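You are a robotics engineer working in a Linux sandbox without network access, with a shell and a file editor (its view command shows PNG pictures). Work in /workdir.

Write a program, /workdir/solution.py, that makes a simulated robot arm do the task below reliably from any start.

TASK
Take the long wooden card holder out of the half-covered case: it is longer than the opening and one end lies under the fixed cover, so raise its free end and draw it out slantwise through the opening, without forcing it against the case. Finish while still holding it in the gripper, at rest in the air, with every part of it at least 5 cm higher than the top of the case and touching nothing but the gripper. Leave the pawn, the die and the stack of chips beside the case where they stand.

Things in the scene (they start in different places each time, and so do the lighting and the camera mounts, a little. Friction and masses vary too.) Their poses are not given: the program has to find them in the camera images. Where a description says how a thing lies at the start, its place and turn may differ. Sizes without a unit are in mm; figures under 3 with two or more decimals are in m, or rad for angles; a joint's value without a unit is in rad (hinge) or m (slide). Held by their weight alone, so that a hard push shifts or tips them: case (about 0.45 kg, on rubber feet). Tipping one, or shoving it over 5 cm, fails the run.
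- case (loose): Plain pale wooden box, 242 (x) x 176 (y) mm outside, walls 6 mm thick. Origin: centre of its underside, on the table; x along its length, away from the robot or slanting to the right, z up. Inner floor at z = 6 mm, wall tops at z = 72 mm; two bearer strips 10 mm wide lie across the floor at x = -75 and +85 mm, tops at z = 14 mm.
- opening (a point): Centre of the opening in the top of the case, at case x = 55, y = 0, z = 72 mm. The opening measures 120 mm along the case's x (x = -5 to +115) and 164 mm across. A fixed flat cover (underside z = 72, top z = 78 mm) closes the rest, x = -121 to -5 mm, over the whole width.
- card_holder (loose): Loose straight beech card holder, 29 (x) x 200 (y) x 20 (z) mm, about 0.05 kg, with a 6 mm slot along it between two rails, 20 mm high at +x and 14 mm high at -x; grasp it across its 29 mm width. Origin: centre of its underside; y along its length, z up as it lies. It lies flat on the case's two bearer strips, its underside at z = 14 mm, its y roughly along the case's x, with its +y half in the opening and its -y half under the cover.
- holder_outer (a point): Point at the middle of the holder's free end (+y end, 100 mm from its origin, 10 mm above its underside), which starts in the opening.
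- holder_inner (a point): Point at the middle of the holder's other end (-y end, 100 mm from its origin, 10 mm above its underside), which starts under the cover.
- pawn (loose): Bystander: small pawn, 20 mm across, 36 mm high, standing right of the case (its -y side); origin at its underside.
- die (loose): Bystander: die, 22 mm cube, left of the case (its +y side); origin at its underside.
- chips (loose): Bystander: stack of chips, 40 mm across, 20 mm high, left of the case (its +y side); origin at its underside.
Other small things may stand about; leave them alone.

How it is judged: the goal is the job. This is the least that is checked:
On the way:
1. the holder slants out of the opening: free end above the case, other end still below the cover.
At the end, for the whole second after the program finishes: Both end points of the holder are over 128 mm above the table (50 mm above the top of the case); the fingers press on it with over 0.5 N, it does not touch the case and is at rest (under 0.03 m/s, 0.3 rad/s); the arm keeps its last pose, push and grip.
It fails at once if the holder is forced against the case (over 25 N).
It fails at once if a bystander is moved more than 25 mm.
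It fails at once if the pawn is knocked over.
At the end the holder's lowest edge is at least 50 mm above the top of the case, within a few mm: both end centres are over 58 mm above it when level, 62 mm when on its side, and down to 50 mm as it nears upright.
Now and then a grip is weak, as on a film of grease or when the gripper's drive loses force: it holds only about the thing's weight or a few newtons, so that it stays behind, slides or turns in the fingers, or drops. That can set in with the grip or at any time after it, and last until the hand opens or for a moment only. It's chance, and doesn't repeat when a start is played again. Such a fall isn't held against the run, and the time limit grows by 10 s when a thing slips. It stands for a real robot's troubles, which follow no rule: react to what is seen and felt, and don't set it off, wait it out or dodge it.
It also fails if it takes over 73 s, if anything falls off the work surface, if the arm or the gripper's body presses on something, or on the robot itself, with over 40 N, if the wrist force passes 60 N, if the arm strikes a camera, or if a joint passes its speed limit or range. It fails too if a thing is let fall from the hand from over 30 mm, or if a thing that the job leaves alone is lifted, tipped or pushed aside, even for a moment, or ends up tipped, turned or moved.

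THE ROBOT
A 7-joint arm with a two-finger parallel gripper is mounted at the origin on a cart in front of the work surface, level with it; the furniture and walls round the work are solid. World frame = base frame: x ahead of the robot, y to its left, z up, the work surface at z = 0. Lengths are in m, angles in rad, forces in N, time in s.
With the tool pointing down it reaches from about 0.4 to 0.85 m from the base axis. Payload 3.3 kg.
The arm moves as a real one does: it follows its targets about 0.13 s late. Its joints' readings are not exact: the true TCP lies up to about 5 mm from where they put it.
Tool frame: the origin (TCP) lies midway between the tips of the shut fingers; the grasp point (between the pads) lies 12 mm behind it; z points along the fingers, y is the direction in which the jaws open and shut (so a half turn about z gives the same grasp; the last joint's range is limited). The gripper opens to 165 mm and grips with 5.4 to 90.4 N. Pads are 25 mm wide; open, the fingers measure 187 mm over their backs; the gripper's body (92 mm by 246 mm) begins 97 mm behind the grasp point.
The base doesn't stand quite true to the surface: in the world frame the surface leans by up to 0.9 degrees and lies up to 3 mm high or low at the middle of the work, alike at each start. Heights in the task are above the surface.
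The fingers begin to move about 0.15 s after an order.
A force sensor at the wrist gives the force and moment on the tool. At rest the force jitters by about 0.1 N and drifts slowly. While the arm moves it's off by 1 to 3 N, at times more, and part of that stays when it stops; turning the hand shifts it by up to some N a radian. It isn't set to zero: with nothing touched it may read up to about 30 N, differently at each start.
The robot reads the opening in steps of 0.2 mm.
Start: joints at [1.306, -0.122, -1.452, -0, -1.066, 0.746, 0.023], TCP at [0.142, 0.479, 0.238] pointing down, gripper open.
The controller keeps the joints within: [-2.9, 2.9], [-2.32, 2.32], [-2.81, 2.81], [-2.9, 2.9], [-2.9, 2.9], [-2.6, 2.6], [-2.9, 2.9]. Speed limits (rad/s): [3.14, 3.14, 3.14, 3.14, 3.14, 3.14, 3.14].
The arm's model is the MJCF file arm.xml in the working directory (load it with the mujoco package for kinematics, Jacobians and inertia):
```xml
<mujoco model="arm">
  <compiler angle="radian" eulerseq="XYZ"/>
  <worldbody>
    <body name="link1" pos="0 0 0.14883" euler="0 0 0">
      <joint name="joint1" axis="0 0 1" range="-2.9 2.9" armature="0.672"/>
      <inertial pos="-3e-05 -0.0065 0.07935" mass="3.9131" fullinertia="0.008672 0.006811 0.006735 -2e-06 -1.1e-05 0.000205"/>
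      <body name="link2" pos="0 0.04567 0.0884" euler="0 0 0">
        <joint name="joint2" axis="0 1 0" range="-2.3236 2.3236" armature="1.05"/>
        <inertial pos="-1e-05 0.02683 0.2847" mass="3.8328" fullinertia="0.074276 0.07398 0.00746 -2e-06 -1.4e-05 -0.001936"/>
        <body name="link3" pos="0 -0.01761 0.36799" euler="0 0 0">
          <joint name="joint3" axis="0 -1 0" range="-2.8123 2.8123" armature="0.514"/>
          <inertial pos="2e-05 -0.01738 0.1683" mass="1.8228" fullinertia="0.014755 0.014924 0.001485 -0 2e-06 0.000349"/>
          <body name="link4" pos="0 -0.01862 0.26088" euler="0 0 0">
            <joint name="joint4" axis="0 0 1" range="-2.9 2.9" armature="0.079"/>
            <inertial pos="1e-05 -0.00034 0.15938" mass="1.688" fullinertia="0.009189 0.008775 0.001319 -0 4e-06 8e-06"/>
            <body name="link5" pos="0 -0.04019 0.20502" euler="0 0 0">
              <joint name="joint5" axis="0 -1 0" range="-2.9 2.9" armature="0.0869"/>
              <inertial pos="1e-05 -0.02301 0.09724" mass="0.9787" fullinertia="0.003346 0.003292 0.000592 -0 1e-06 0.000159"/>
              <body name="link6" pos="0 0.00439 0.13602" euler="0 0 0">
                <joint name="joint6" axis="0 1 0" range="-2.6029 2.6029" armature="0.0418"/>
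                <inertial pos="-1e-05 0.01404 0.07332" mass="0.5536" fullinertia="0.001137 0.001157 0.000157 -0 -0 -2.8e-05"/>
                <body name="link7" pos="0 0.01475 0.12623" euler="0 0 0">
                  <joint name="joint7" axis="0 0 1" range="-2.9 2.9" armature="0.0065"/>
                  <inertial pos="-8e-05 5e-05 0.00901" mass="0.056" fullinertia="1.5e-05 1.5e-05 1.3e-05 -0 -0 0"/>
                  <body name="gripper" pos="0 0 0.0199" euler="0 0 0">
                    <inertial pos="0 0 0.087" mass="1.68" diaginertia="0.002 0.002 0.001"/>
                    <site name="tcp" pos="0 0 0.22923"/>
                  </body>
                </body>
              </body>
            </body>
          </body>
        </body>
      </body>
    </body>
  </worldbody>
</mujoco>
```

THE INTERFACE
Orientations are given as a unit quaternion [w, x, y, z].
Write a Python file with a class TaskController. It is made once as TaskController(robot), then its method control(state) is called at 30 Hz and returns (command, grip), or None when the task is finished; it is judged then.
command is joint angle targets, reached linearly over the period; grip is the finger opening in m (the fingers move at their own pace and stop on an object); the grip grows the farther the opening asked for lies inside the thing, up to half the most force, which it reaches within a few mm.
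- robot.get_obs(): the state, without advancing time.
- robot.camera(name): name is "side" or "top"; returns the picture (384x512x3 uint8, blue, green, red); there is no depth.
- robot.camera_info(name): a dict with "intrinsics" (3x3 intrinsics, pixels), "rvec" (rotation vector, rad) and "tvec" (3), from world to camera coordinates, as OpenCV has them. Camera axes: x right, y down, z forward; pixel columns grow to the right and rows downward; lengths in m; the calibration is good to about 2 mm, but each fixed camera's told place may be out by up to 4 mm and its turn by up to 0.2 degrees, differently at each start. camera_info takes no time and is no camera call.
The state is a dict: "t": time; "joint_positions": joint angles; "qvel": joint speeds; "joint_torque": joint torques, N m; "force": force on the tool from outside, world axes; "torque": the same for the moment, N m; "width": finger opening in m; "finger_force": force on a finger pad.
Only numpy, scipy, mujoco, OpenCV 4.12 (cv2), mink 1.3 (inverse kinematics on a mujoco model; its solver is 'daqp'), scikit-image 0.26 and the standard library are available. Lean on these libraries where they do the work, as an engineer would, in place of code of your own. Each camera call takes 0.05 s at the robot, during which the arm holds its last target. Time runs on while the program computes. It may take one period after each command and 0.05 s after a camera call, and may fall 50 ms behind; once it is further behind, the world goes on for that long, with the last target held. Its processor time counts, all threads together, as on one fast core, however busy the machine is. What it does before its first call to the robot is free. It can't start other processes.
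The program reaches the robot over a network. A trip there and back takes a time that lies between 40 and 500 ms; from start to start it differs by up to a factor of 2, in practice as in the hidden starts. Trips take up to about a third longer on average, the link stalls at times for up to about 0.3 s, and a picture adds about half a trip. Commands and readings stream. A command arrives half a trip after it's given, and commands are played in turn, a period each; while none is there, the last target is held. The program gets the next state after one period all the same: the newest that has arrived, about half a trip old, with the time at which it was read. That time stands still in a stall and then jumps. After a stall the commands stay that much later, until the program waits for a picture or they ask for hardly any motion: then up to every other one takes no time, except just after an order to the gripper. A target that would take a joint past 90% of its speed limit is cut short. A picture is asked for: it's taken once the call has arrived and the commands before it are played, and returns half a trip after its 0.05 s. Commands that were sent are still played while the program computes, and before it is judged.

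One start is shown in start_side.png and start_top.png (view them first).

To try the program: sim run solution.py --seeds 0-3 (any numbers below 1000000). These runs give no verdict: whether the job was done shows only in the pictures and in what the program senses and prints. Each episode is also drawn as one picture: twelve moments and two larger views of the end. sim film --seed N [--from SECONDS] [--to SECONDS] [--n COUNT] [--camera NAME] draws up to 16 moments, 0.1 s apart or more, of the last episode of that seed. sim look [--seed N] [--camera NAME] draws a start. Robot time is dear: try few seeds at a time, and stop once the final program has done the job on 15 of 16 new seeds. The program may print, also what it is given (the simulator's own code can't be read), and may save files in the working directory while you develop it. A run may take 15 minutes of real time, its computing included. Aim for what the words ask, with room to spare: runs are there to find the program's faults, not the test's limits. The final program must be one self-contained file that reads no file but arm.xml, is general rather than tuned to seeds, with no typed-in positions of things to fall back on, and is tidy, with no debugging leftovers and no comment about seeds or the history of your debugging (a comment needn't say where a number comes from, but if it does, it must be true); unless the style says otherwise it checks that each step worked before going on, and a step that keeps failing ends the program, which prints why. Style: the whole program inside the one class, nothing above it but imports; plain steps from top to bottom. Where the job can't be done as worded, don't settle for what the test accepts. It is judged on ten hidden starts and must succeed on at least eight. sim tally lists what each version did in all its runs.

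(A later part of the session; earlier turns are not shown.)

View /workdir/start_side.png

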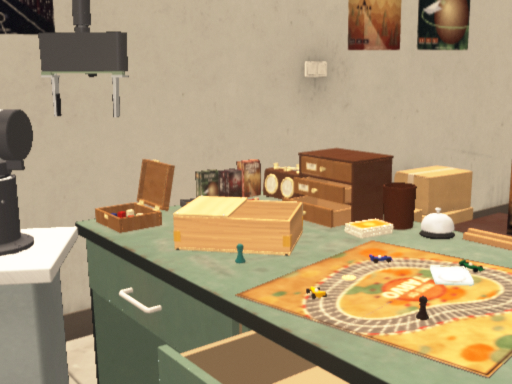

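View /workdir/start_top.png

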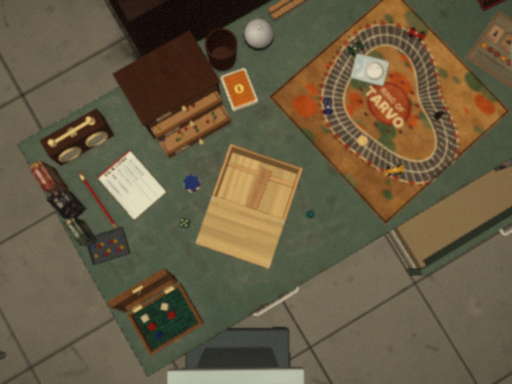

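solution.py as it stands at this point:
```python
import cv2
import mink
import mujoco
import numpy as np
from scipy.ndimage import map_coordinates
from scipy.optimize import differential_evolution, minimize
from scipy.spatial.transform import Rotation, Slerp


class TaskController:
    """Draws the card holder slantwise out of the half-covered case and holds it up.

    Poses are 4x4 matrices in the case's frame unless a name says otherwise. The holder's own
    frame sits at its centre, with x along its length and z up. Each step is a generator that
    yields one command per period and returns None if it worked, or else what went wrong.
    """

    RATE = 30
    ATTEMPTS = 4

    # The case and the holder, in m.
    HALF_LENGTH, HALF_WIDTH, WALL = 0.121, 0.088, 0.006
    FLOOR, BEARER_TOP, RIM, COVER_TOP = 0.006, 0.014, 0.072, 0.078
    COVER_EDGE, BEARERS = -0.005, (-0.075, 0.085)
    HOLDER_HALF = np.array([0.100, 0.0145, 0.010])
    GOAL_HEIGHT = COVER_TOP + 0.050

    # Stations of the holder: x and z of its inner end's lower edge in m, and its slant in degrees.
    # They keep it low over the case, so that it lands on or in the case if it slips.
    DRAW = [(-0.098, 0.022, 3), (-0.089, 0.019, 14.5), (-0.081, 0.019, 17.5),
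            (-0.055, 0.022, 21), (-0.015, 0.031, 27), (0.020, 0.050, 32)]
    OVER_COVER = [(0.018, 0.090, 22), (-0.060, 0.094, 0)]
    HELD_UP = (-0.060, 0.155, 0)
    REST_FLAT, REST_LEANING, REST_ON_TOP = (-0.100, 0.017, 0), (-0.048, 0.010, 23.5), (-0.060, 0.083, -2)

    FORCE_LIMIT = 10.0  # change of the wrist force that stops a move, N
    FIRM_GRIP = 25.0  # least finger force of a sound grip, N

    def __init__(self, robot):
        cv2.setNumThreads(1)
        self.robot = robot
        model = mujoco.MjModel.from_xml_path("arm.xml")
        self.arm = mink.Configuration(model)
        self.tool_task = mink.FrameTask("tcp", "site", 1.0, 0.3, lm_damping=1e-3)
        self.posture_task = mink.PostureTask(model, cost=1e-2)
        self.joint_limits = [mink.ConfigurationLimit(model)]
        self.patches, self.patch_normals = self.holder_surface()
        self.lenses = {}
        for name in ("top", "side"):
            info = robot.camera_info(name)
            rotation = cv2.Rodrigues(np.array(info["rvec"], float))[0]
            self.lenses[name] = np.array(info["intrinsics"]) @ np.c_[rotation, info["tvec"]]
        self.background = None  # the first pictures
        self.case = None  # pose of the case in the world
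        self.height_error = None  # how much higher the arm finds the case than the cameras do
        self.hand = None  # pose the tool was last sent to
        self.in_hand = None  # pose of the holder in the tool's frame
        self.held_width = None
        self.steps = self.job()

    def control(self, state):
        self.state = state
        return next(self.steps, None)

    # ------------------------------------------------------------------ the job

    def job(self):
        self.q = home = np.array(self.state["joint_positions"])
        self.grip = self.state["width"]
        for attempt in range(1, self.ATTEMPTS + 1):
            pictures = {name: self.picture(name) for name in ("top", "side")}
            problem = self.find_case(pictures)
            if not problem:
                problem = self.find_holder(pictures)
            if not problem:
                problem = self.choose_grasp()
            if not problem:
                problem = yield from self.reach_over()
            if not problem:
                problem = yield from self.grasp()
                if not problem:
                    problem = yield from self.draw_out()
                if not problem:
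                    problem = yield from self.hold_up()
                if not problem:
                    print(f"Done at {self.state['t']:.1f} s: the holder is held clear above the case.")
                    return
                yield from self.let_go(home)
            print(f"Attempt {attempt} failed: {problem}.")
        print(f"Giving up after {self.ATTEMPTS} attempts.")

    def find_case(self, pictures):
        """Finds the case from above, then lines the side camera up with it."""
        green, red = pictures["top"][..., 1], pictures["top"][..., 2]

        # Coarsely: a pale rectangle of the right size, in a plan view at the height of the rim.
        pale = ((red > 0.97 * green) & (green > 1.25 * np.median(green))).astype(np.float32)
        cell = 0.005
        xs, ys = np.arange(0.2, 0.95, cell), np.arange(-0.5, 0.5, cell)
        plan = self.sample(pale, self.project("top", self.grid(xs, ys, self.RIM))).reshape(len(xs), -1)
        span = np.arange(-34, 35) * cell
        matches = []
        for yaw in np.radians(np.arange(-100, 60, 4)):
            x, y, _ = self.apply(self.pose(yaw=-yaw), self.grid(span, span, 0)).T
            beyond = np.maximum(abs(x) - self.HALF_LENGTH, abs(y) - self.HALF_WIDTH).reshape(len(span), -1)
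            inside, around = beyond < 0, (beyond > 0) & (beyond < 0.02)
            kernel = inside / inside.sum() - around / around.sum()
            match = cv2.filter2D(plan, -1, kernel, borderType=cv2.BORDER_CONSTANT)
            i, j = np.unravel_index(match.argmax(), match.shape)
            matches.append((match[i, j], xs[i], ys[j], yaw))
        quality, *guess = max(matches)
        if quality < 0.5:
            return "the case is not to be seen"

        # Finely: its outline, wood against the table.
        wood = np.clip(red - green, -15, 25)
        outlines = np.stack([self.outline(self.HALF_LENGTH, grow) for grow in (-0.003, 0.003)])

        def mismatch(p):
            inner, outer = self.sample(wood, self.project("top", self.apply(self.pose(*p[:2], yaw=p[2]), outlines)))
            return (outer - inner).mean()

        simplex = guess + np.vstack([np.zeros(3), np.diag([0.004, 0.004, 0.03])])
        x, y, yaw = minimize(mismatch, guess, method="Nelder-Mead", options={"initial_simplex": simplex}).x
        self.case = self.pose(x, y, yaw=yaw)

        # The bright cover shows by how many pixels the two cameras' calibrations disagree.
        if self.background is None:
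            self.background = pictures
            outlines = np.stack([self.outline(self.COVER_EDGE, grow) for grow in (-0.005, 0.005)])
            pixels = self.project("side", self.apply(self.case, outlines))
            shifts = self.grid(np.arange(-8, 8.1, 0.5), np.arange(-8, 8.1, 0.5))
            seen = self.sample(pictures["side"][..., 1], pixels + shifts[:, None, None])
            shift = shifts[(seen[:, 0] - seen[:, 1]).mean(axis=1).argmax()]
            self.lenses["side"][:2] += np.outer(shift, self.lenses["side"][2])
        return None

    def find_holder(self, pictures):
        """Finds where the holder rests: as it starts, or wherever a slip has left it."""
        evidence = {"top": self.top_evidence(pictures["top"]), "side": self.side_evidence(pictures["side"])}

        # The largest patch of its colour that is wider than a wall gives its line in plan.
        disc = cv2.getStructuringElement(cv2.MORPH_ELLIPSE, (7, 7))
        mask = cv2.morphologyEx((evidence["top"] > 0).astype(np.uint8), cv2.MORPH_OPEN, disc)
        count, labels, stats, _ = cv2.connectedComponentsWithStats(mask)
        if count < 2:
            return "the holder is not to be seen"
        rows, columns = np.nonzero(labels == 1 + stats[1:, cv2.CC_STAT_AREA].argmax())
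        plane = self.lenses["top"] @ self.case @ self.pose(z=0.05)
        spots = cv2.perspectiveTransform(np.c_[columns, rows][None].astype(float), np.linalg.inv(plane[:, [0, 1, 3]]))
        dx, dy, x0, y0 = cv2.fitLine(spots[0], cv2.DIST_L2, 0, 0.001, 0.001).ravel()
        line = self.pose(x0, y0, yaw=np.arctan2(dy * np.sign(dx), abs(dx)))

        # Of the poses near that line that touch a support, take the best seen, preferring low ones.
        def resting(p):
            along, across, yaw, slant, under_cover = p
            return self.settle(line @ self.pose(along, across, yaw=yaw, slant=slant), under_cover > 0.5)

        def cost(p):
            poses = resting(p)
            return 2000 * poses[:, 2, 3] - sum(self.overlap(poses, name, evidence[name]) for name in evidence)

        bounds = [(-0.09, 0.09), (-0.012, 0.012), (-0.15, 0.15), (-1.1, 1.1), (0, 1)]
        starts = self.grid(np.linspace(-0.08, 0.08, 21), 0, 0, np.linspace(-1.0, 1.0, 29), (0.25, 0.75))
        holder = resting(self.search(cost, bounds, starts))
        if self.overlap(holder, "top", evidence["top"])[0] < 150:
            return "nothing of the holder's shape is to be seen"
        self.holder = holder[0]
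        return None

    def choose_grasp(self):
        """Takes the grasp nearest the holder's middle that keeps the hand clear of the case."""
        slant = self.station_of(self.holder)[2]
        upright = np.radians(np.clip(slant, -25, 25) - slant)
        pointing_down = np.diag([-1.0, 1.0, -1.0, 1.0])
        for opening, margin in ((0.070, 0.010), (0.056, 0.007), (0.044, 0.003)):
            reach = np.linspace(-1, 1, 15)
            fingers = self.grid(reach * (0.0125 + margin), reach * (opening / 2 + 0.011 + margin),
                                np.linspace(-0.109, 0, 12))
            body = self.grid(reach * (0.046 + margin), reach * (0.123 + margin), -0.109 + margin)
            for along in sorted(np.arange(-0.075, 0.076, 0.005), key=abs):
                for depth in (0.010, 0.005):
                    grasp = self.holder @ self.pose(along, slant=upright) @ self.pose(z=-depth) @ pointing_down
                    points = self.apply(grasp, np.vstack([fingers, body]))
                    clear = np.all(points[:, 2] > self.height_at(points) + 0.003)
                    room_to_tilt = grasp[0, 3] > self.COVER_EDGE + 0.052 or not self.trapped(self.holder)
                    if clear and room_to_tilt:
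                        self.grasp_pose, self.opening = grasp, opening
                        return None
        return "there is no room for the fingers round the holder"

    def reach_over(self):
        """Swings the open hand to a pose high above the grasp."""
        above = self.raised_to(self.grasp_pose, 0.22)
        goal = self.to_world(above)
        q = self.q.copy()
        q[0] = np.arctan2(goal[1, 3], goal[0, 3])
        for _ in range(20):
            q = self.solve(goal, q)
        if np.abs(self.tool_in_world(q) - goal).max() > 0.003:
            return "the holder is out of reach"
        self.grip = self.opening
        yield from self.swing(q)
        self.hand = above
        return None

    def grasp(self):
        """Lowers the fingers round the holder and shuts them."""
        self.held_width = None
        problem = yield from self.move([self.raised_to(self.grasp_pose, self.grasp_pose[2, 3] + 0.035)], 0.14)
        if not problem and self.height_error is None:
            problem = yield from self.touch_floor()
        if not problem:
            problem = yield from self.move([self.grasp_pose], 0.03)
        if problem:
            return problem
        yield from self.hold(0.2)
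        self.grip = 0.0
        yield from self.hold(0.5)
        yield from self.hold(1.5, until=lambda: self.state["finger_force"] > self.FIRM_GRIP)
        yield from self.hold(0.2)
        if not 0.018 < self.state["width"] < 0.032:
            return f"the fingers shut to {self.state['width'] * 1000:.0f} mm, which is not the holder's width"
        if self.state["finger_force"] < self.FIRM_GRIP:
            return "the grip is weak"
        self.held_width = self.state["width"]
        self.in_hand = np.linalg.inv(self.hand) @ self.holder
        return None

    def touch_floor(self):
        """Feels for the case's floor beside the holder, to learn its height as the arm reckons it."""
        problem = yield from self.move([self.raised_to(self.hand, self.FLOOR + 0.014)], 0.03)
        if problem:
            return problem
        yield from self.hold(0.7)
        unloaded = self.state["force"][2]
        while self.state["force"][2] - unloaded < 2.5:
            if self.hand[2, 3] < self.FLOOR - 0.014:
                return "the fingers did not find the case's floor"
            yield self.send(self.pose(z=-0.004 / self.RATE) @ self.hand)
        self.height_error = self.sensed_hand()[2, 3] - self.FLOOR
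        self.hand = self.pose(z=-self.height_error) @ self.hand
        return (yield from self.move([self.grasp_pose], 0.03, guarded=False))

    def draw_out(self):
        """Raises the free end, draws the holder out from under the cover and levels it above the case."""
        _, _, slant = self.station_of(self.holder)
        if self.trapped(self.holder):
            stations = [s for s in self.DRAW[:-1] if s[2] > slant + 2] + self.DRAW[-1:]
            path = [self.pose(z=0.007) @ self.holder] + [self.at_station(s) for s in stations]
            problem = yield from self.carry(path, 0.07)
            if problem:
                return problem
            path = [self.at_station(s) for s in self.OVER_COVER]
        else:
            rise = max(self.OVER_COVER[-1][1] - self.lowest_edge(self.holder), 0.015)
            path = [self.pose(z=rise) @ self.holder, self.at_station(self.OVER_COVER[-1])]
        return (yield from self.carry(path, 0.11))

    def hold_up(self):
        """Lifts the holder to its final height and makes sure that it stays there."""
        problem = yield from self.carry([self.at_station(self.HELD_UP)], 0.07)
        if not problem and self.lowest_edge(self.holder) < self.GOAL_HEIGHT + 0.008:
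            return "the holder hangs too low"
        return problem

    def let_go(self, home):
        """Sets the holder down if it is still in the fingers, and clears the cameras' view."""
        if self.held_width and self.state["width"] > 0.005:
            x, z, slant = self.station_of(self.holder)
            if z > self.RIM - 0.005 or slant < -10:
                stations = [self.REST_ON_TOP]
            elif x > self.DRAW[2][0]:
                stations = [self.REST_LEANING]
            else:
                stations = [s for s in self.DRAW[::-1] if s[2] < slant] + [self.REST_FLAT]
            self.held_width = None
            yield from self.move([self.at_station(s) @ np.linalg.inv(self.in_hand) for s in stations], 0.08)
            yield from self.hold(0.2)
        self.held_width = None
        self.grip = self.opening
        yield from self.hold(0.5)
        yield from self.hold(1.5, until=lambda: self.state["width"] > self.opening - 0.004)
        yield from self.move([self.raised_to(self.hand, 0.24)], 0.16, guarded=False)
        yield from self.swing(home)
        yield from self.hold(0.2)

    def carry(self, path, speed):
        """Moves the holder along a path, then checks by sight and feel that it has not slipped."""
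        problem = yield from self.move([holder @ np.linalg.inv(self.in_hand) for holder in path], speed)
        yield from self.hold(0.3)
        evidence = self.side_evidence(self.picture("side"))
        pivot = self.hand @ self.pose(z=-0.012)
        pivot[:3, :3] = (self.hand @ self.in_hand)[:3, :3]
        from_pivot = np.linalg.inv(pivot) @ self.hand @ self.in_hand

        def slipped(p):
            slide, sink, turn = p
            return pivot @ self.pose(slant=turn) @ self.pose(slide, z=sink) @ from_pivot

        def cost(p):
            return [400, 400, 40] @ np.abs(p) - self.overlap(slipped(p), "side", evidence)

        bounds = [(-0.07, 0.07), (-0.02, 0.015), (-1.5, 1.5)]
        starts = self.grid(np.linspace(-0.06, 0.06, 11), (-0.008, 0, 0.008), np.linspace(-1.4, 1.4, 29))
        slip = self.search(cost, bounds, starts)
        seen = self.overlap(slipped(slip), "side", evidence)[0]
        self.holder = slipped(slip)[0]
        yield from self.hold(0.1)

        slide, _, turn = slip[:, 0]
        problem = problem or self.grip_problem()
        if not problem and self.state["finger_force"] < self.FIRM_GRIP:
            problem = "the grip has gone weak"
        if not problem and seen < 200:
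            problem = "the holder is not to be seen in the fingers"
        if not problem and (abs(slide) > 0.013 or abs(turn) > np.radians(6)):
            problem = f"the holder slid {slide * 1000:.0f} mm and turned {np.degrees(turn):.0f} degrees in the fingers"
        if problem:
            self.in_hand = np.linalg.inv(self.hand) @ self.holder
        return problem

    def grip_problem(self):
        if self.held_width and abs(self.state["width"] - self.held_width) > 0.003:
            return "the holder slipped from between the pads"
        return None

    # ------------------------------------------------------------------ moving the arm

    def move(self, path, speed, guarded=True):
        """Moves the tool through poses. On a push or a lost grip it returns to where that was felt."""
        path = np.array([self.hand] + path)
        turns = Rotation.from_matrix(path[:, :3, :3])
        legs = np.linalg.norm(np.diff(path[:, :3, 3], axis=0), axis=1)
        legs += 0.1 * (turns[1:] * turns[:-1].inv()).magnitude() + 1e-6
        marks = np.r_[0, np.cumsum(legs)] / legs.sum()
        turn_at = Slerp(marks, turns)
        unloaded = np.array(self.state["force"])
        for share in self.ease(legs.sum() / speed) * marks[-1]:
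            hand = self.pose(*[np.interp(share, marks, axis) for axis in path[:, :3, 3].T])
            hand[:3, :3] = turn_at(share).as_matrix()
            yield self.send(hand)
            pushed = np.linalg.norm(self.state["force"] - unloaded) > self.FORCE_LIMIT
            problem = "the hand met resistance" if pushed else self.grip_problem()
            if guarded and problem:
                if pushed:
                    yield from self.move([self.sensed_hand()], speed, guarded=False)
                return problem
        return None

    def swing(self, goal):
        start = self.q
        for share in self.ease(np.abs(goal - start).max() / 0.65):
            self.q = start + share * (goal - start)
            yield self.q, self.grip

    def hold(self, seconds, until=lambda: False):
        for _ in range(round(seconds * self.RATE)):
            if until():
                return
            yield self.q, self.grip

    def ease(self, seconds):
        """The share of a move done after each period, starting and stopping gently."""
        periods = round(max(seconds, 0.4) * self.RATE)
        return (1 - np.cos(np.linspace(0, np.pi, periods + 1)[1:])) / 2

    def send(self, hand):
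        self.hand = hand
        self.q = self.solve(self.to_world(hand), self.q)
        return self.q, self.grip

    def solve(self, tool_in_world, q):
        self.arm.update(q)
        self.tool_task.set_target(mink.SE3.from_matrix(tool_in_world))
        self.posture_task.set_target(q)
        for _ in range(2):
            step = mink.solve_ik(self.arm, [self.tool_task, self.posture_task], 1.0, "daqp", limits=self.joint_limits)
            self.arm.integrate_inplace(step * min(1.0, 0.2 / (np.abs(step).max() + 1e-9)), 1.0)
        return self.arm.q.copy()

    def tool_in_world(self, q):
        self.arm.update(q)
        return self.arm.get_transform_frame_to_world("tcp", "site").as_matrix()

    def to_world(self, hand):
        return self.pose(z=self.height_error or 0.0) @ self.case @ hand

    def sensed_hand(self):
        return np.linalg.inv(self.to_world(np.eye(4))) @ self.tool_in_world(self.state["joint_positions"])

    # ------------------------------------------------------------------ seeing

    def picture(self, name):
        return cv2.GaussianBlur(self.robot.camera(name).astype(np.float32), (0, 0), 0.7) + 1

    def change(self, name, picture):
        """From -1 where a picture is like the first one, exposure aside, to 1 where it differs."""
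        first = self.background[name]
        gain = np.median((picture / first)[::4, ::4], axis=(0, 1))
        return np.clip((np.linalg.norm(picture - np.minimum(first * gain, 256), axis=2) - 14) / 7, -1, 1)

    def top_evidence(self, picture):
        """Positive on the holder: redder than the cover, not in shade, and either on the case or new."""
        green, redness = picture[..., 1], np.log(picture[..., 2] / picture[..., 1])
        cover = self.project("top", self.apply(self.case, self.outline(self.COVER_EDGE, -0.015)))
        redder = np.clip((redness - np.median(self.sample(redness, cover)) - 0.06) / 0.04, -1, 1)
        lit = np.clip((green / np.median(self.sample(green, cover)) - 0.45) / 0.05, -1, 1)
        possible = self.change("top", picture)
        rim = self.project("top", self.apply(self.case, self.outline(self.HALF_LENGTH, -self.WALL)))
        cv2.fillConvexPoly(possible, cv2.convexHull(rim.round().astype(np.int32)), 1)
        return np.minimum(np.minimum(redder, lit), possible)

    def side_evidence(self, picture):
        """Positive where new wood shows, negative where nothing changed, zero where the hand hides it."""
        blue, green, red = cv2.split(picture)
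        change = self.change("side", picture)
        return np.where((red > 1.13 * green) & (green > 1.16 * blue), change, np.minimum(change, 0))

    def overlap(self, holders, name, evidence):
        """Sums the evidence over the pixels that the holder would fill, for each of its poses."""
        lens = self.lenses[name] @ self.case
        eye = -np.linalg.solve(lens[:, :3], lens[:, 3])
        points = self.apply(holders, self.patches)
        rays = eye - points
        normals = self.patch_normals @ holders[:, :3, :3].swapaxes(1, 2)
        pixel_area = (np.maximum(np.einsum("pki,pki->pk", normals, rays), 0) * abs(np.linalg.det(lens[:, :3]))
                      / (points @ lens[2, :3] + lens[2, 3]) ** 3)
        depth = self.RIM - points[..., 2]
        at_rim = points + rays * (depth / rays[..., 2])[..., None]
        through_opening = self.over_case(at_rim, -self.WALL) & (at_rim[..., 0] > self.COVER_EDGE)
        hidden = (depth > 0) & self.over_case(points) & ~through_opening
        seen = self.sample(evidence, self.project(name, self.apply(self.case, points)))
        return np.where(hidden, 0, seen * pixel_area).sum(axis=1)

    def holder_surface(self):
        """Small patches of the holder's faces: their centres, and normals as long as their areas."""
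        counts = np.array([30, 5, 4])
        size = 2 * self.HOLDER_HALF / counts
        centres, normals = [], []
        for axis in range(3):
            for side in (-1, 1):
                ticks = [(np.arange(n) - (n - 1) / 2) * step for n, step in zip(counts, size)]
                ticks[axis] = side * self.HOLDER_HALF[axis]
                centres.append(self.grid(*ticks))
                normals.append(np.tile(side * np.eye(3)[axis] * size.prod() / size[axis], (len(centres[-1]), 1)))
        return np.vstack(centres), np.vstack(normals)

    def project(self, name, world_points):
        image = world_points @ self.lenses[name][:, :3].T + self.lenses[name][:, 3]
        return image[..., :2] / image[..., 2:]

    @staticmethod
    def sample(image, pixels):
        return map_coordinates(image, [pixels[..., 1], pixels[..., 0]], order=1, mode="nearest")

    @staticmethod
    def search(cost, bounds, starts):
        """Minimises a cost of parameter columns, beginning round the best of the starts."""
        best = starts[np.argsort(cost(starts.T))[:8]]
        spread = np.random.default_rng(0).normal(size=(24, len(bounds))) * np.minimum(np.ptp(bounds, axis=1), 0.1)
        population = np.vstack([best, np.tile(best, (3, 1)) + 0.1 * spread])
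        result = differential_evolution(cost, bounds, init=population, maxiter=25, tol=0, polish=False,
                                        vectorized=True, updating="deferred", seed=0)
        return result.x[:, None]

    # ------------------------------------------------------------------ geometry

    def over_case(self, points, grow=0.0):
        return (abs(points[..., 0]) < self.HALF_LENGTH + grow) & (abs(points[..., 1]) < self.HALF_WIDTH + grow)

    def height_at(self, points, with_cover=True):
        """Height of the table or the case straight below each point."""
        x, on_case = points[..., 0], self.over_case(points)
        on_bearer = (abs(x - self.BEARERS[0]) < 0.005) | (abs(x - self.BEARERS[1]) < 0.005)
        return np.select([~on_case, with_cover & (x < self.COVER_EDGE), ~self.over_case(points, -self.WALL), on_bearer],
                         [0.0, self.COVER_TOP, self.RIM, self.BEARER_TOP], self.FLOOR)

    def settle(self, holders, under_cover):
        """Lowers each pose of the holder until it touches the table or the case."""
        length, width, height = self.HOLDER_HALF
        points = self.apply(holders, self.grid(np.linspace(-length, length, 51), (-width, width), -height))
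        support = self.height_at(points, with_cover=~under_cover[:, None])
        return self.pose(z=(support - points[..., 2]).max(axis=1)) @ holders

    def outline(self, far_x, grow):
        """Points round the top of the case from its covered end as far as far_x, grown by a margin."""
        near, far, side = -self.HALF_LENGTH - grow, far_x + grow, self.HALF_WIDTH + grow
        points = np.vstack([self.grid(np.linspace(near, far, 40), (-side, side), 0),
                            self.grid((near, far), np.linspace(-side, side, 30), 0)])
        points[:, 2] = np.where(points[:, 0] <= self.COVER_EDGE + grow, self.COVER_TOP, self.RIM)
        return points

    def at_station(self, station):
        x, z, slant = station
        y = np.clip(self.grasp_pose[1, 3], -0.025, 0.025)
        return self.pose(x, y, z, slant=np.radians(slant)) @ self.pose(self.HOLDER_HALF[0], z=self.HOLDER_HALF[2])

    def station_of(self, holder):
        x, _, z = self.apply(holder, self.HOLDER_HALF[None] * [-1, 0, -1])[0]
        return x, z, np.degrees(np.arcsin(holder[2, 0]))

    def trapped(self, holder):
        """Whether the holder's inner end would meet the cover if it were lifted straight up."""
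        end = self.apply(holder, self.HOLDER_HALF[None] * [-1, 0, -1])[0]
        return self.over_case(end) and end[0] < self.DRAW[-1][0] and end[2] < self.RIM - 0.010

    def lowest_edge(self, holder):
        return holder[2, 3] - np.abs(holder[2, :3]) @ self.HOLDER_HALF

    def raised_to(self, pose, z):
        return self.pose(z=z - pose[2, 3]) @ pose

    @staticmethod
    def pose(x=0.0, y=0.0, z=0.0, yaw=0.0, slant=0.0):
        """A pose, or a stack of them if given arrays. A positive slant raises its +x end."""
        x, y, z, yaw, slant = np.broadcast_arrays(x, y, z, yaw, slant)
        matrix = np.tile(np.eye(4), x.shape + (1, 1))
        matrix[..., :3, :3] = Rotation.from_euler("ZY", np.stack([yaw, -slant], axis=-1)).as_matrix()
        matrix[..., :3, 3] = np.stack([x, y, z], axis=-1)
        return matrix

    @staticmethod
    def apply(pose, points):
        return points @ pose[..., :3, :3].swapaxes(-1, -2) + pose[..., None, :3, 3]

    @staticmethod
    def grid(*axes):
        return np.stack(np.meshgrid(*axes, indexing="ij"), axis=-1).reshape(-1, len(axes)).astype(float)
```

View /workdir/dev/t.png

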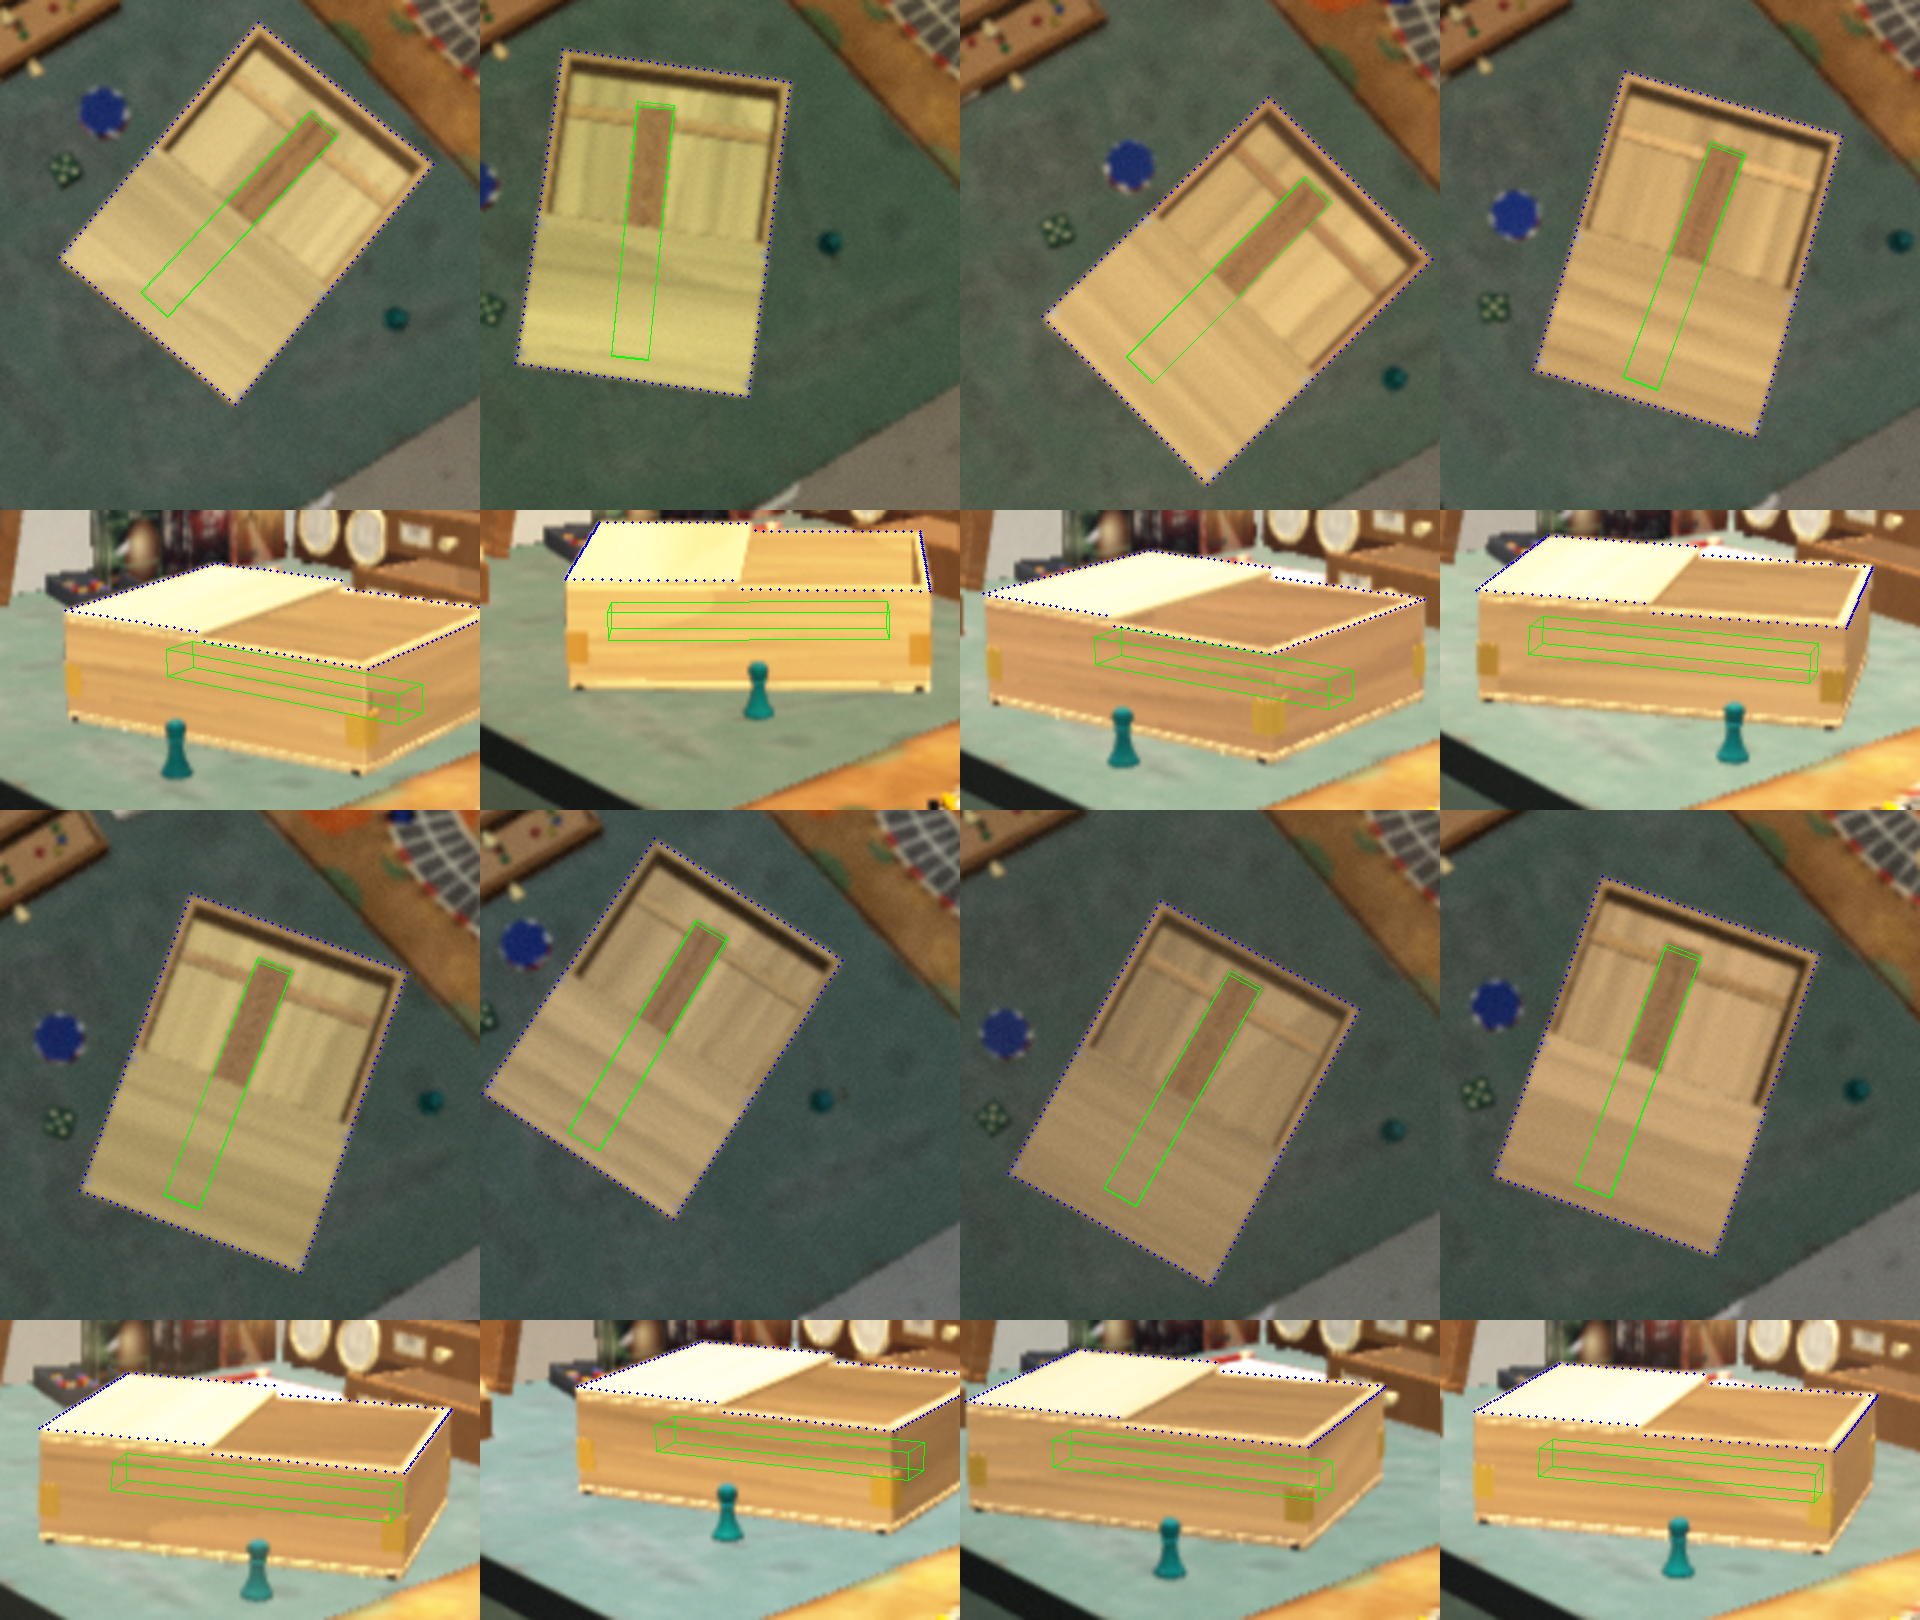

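```bash
cd /workdir; python - <<'E'
s=open('solution.py').read()
s=s.replace('''        redder = np.clip((redness - np.median(self.sample(redness, cover)) - 0.06) / 0.04, -1, 1)
''','''        redness -= np.median(self.sample(redness, cover))
        if self.holder_redness is None:
            opening = self.grid(np.linspace(0.015, 0.070, 20), np.linspace(-0.06, 0.06, 50), self.BEARER_TOP)
            pixels = self.project("top", self.apply(self.case, opening))
            self.holder_redness = max(np.percentile(self.sample(redness, pixels), 88), 0.03)
        redder = np.clip(3 * (redness / self.holder_redness - 0.5), -1, 1)
''')
s=s.replace('''        self.case = None  # pose''','''        self.holder_redness = None  # how much redder than the cover it looks in this light
        self.case = None  # pose''')
s=s.replace("- 0.45) / 0.05","- 0.42) / 0.05")
open('solution.py','w').write(s)
E
sed -i "s/,c.opening,/,c.opening,round(c.holder_redness,3),/" dev/off.py; OMP_NUM_THREADS=1 python dev/off.py
cat > dev/wrap.py <<'E'

import pickle, time
Base=TaskController
class TaskController(Base):
    FAULT=None
    def __init__(s,robot):
        super().__init__(robot); s.pics=[]; s.log=[]; s.last={}; s.nc=0; s.fault_t=None; s.nl=0
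    def picture(s,name):
        raw=s.robot.camera(name); s.last[name]=raw
        return cv2.GaussianBlur(raw.astype(np.float32),(0,0),0.7)+1
    def control(s,state):
        r=super().control(state)
        if r is not None and s.FAULT: r=s.fault(r)
        if r is not None: s.log.append((dict(state),r,s.hand))
        if r is None or len(s.log)%300==0: s.dump()
        return r
    def dump(s):
        if not hasattr(s,'fn'): s.fn='/workdir/dev/w_%d.pkl'%(time.time()*1000); print(s.fn)
        pickle.dump(dict(log=s.log,pics=s.pics,info={n:s.robot.camera_info(n) for n in('top','side')},lenses=s.lenses),open(s.fn,'wb'))
    def st(s): 
        x,z,a=s.station_of(s.holder); return 'x0 %.0f z0 %.0f slant %.1f y %.0f yaw %.0f'%(x*1e3,z*1e3,a,s.holder[1,3]*1e3,np.degrees(np.arctan2(s.holder[1,0],s.holder[0,0])))
    def find_holder(s,p):
        r=super().find_holder(p); s.nl+=1
        s.pics.append(('look',dict(s.last),s.case,getattr(s,'holder',None),s.hand))
        print('t %.1f look'%s.state['t'],r or s.st(),'case',s.case[:2,3].round(4),np.degrees(np.arctan2(s.case[1,0],s.case[0,0])).round(1),'red %.3f'%s.holder_redness); return r
    def grasp(s):
        r=yield from super().grasp()
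        print('t %.1f grasp'%s.state['t'],r,(s.grasp_pose[:3,3]*1e3).round(),s.opening,'dz %.1f w %.1f'%((s.height_error or 0)*1e3,s.state['width']*1e3)); return r
    def search(s,*a):
        s.found=Base.search(*a); return s.found
    def overlap(s,*a):
        s.ov=super().overlap(*a); return s.ov
    def carry(s,path,speed):
        s.nc+=1; k=len(s.log)
        r=yield from super().carry(path,speed)
        s.pics.append(('carry',{'side':s.last['side']},s.case,s.holder,s.hand))
        F=np.array([l[0]['force'] for l in s.log[k:]])
        print('t %.1f carry'%s.state['t'],s.st(),'| slip',(s.found[:,0]*[1e3,1e3,57.3]).round(1),'seen %.0f dF %.1f ff %.0f'%(s.ov[0],np.linalg.norm(F-F[0],axis=1).max(),min(l[0]['finger_force'] for l in s.log[k:])),r or ''); return r
E
cat solution.py dev/wrap.py > dev/logged.py; sim run dev/logged.py --seeds 4-11
```

```text
None None None 0.09 0.34 0.01 [ 0.3  5.2 24. ] [-3.2  0. ] [50.  2. 14.] 0.07 0.152 [-1.5 -2. ] [470.]
None None None 0.09 0.28 0.01 [ 0.5  5.2 24. ] [-3.3  0. ] [50.  2. 14.] 0.07 0.152 [-1.5 -2. ] [471.]
None None None 0.09 0.32 0.01 [-7.5  8.  24. ] [1.9 0. ] [48. 10. 14.] 0.07 0.182 [3. 1.] [454.]
None None None 0.08 0.26 0.01 [-7.5  8.  24. ] [1.9 0. ] [47. 10. 14.] 0.07 0.182 [3. 1.] [451.]
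None None None 0.09 0.25 0.00 [ 4.8  9.9 24. ] [ 1. -0.] [50. 11. 14.] 0.07 0.133 [-1.5 -0.5] [506.]
None None None 0.09 0.26 0.00 [ 4.8 10.1 24. ] [0.7 0. ] [50. 11. 14.] 0.07 0.134 [-1.5 -0.5] [509.]
None None None 0.09 0.28 0.01 [-7.2 -0.9 24. ] [-3.4 -0. ] [48. -4. 14.] 0.07 0.119 [0.5 1. ] [452.]
None None None 0.09 0.26 0.01 [-6.8 -0.2 24. ] [-4.1 -0. ] [48. -4. 14.] 0.07 0.118 [0.5 1. ] [455.]
None None None 0.09 0.32 0.01 [-1.3 10.5 24. ] [-1.2  0. ] [49.  9. 14.] 0.07 0.144 [1.5 0.5] [479.]
None None None 0.09 0.27 0.01 [-1.2 10.6 24. ] [-1.3 -0. ] [49.  9. 14.] 0.07 0.144 [1.5 0.5] [479.]
None None None 0.08 0.25 0.01 [-7.   9.5 24. ] [2.6 0. ] [48. 12. 14.] 0.07 0.101 [ 0.  -1.5] [427.]
None None None 0.08 0.24 0.01 [-6.9  9.6 24. ] [2.5 0. ] [48. 12. 14.] 0.07 0.101 [ 0.  -1.5] [431.]
None None None 0.08 0.25 0.00 [ 5.5  2.9 24. ] [-1.2 -0. ] [51.  2. 14.] 0.07 0.088 [ 1.5 -2. ] [512.]
None None None 0.08 0.25 0.00 [ 5.5  2.8 24. ] [-1.2  0. ] [51.  2. 14.] 0.07 0.088 [ 1.5 -2. ] [512.]
None None None 0.08 0.32 0.01 [-1.2  9.5 24. ] [ 0.5 -0. ] [49. 10. 14.] 0.07 0.079 [-0.5 -1. ] [473.]
None None None 0.08 0.27 0.01 [-1.2  9.7 24. ] [ 0.3 -0. ] [49. 10. 14.] 0.07 0.08 [-0.5 -1. ] [481.]
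seed 4: ran (45.0 s, 1.67 s of it while the program computed)
  peaks (forces smoothed over 0.04 s; joint_speed as a share of its limit): {'wrist_N': 9.31, 'joint_speed': 0.34}
  printed:
    t 0.0 look x0 -101 z0 14 slant -0.0 y 11 yaw -1 case [ 0.5398 -0.0883] -22.0 red 0.144
    t 10.2 grasp the hand met resistance [49.  9. 14.] 0.07 dz 5.6 w 70.1
    /workdir/dev/w_1799219520735.pkl
    Attempt 1 failed: the hand met resistance.
    t 14.6 look x0 -101 z0 14 slant -0.0 y 11 yaw -1 case [ 0.5397 -0.0882] -22.0 red 0.144
    t 21.7 grasp None [49.  9. 14.] 0.07 dz 5.6 w 28.7
    t 25.8 carry x0 34 z0 41 slant 37.9 y 9 yaw 0 | slip [ 5.1 -0.   5.9] seen 765 dF 2.4 ff 4 
    t 28.3 carry x0 -58 z0 71 slant 7.1 y 9 yaw 0 | slip [-1.3 -4.1  7.1] seen 988 dF 4.0 ff 45 the holder slid -1 mm and turned 7 degrees in the fingers
    Attempt 2 failed: the holder slid -1 mm and turned 7 degrees in the fingers.
    t 33.1 look x0 -7 z0 73 slant -0.4 y 10 yaw -2 case [ 0.4904 -0.0684] -21.3 red 0.144
    t 39.8 grasp None [93. 10. 77.] 0.07 dz 5.6 w 28.7
    t 41.5 carry x0 -61 z0 100 slant -2.1 y 10 yaw 0 | slip [-0.5  2.7 -2.1] seen 1008 dF 2.9 ff 45 
    t 43.4 carry x0 -61 z0 159 slant -1.8 y 10 yaw 0 | slip [-0.1  0.7 -1.8] seen 974 dF 1.5 ff 45 
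    Done at 43.4 s: the holder is held clear above the case.
seed 5: ran (21.14 s, 0.81 s of it while the program computed)
  peaks (forces smoothed over 0.04 s; joint_speed as a share of its limit): {'wrist_N': 8.79, 'joint_speed': 0.32}
  printed:
    t 0.0 look x0 -107 z0 14 slant 0.0 y 10 yaw 3 case [ 0.5669 -0.0386] -34.4 red 0.101
    t 11.0 grasp None [48. 12. 14.] 0.07 dz 5.3 w 28.7
    /workdir/dev/w_1799219520527.pkl
    t 15.1 carry x0 21 z0 52 slant 32.4 y 12 yaw 0 | slip [1.9 2.8 0.4] seen 704 dF 2.3 ff 45 
    t 17.7 carry x0 -60 z0 93 slant 0.4 y 12 yaw 0 | slip [-0.3  0.   0.4] seen 783 dF 4.1 ff 45 
    t 19.6 carry x0 -61 z0 153 slant 0.7 y 12 yaw 0 | slip [-1.  -0.2  0.7] seen 833 dF 1.6 ff 45 
    Done at 19.6 s: the holder is held clear above the case.
seed 6: ran (21.35 s, 0.79 s of it while the program computed)
  peaks (forces smoothed over 0.04 s; joint_speed as a share of its limit): {'wrist_N': 8.97, 'joint_speed': 0.33}
  printed:
    t 0.0 look x0 -94 z0 14 slant 0.0 y 3 yaw -1 case [ 0.505  -0.0763] -27.4 red 0.088
    t 11.1 grasp None [51.  2. 14.] 0.07 dz 5.3 w 28.7
    /workdir/dev/w_1799219521301.pkl
    t 15.3 carry x0 22 z0 49 slant 33.8 y 2 yaw -0 | slip [0.6 2.8 1.8] seen 839 dF 2.3 ff 45 
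    t 17.9 carry x0 -59 z0 94 slant 0.0 y 2 yaw -0 | slip [ 0.7 -0.4  0. ] seen 1023 dF 4.1 ff 45 
    t 19.8 carry x0 -60 z0 153 slant 0.5 y 2 yaw -0 | slip [-0.  -0.4  0.5] seen 962 dF 1.4 ff 45 
    Done at 19.8 s: the holder is held clear above the case.
seed 7: ran (22.71 s, 0.67 s of it while the program computed)
  peaks (forces smoothed over 0.04 s; joint_speed as a share of its limit): {'wrist_N': 11.0, 'joint_speed': 0.32}
  printed:
    t 0.0 look x0 -101 z0 14 slant -0.0 y 10 yaw 0 case [ 0.5208 -0.0841] -20.6 red 0.080
    /workdir/dev/w_1799219521241.pkl
    t 11.8 grasp None [49. 10. 14.] 0.07 dz 5.5 w 28.7
    t 16.1 carry x0 24 z0 51 slant 32.7 y 10 yaw 0 | slip [3.4 0.3 0.7] seen 844 dF 2.2 ff 45 
    t 18.8 carry x0 -59 z0 94 slant 0.2 y 10 yaw 0 | slip [1.4 0.2 0.2] seen 959 dF 3.5 ff 45 
    t 20.9 carry x0 -60 z0 153 slant 0.4 y 10 yaw 0 | slip [-0.6 -0.8  0.4] seen 953 dF 1.1 ff 45 
    Done at 20.9 s: the holder is held clear above the case.
seed 8: ran (33.21 s, 1.13 s of it while the program computed)
  peaks (forces smoothed over 0.04 s; joint_speed as a share of its limit): {'wrist_N': 11.25, 'joint_speed': 0.32}
  printed:
    t 0.0 look x0 -103 z0 14 slant 0.0 y -3 yaw -0 case [ 0.5033 -0.0686] -37.0 red 0.137
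    t 10.7 grasp the hand met resistance [47. -3. 14.] 0.07 dz 5.2 w 70.1
    /workdir/dev/w_1799219539299.pkl
    Attempt 1 failed: the hand met resistance.
    t 15.2 look x0 -103 z0 14 slant 0.0 y -3 yaw -0 case [ 0.5032 -0.0685] -37.0 red 0.137
    t 22.7 grasp None [47. -3. 14.] 0.07 dz 5.2 w 28.9
    t 27.0 carry x0 23 z0 48 slant 33.8 y -3 yaw -0 | slip [1.3 0.9 1.8] seen 906 dF 2.9 ff 45 
    t 29.6 carry x0 -59 z0 93 slant 0.1 y -3 yaw -0 | slip [ 1.  -0.8  0.1] seen 1038 dF 5.8 ff 45 
    t 31.5 carry x0 -61 z0 153 slant 0.3 y -3 yaw -0 | slip [-0.7 -0.8  0.3] seen 986 dF 1.2 ff 45 
    Done at 31.5 s: the holder is held clear above the case.
seed 9: ran (21.49 s, 0.78 s of it while the program computed)
  peaks (forces smoothed over 0.04 s; joint_speed as a share of its limit): {'wrist_N': 9.42, 'joint_speed': 0.32}
  printed:
    t 0.0 look x0 -99 z0 14 slant 0.0 y 10 yaw 3 case [ 0.5529 -0.0352] -8.0 red 0.161
    t 11.1 grasp None [51. 12. 14.] 0.07 dz 5.3 w 28.7
    /workdir/dev/w_1799219539391.pkl
    t 15.3 carry x0 23 z0 48 slant 32.0 y 12 yaw -0 | slip [ 1.4 -2.9 -0. ] seen 776 dF 1.8 ff 45 
    t 17.9 carry x0 -58 z0 94 slant -0.4 y 12 yaw -0 | slip [ 2.6 -1.3 -0.4] seen 906 dF 2.7 ff 45 
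    t 19.8 carry x0 -58 z0 153 slant 0.1 y 12 yaw -0 | slip [ 1.7 -1.6  0.1] seen 894 dF 1.7 ff 45 
    Done at 19.8 s: the holder is held clear above the case.
seed 10: ran (33.27 s, 1.04 s of it while the program computed)
  peaks (forces smoothed over 0.04 s; joint_speed as a share of its limit): {'wrist_N': 11.35, 'joint_speed': 0.32}
  printed:
    t 0.0 look x0 -101 z0 14 slant -0.0 y -8 yaw 2 case [ 0.5261 -0.1055] -38.6 red 0.153
    t 10.6 grasp the hand met resistance [49. -6. 14.] 0.07 dz 5.7 w 70.1
    /workdir/dev/w_1799219539326.pkl
    Attempt 1 failed: the hand met resistance.
    t 15.1 look x0 -100 z0 14 slant 0.0 y -8 yaw 2 case [ 0.5261 -0.1055] -38.6 red 0.153
    t 22.7 grasp None [49. -6. 14.] 0.07 dz 5.7 w 28.7
    t 27.0 carry x0 20 z0 48 slant 33.9 y -6 yaw 0 | slip [-1.6  3.1  1.9] seen 1010 dF 3.0 ff 45 
    t 29.5 carry x0 -59 z0 92 slant 0.3 y -6 yaw 0 | slip [ 0.6 -1.1  0.3] seen 1098 dF 1.6 ff 45 
    t 31.6 carry x0 -59 z0 153 slant 0.4 y -6 yaw 0 | slip [ 0.9 -0.7  0.4] seen 977 dF 1.6 ff 45 
    Done at 31.6 s: the holder is held clear above the case.
seed 11: ran (20.88 s, 0.81 s of it while the program computed)
  peaks (forces smoothed over 0.04 s; joint_speed as a share of its limit): {'wrist_N': 8.76, 'joint_speed': 0.32}
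  printed:
    t 0.0 look x0 -108 z0 14 slant -0.0 y 8 yaw -1 case [ 0.5194 -0.035 ] -44.5 red 0.162
    t 10.8 grasp None [52.  7. 14.] 0.07 dz 5.0 w 28.7
    /workdir/dev/w_1799219557980.pkl
    t 15.0 carry x0 23 z0 46 slant 35.0 y 7 yaw -0 | slip [-0.5  3.8  3. ] seen 929 dF 4.8 ff 14 
    t 17.5 carry x0 -62 z0 83 slant 2.8 y 7 yaw -0 | slip [-2.7 -2.8  2.8] seen 844 dF 4.5 ff 45 
    t 19.3 carry x0 -63 z0 144 slant 3.0 y 7 yaw -0 | slip [-3.9 -2.3  3. ] seen 816 dF 1.4 ff 45 
    Done at 19.3 s: the holder is held clear above the case.
seed 4 drawn, picture: /workdir/pics/film_20_4.png
seed 5 drawn, picture: /workdir/pics/film_20_5.png
seed 6 drawn, picture: /workdir/pics/film_20_6.png
seed 7 drawn, picture: /workdir/pics/film_20_7.png
seed 8 drawn, picture: /workdir/pics/film_20_8.png
seed 9 drawn, picture: /workdir/pics/film_20_9.png
seed 10 drawn, picture: /workdir/pics/film_20_10.png
seed 11 drawn, picture: /workdir/pics/film_20_11.png
8 run
```

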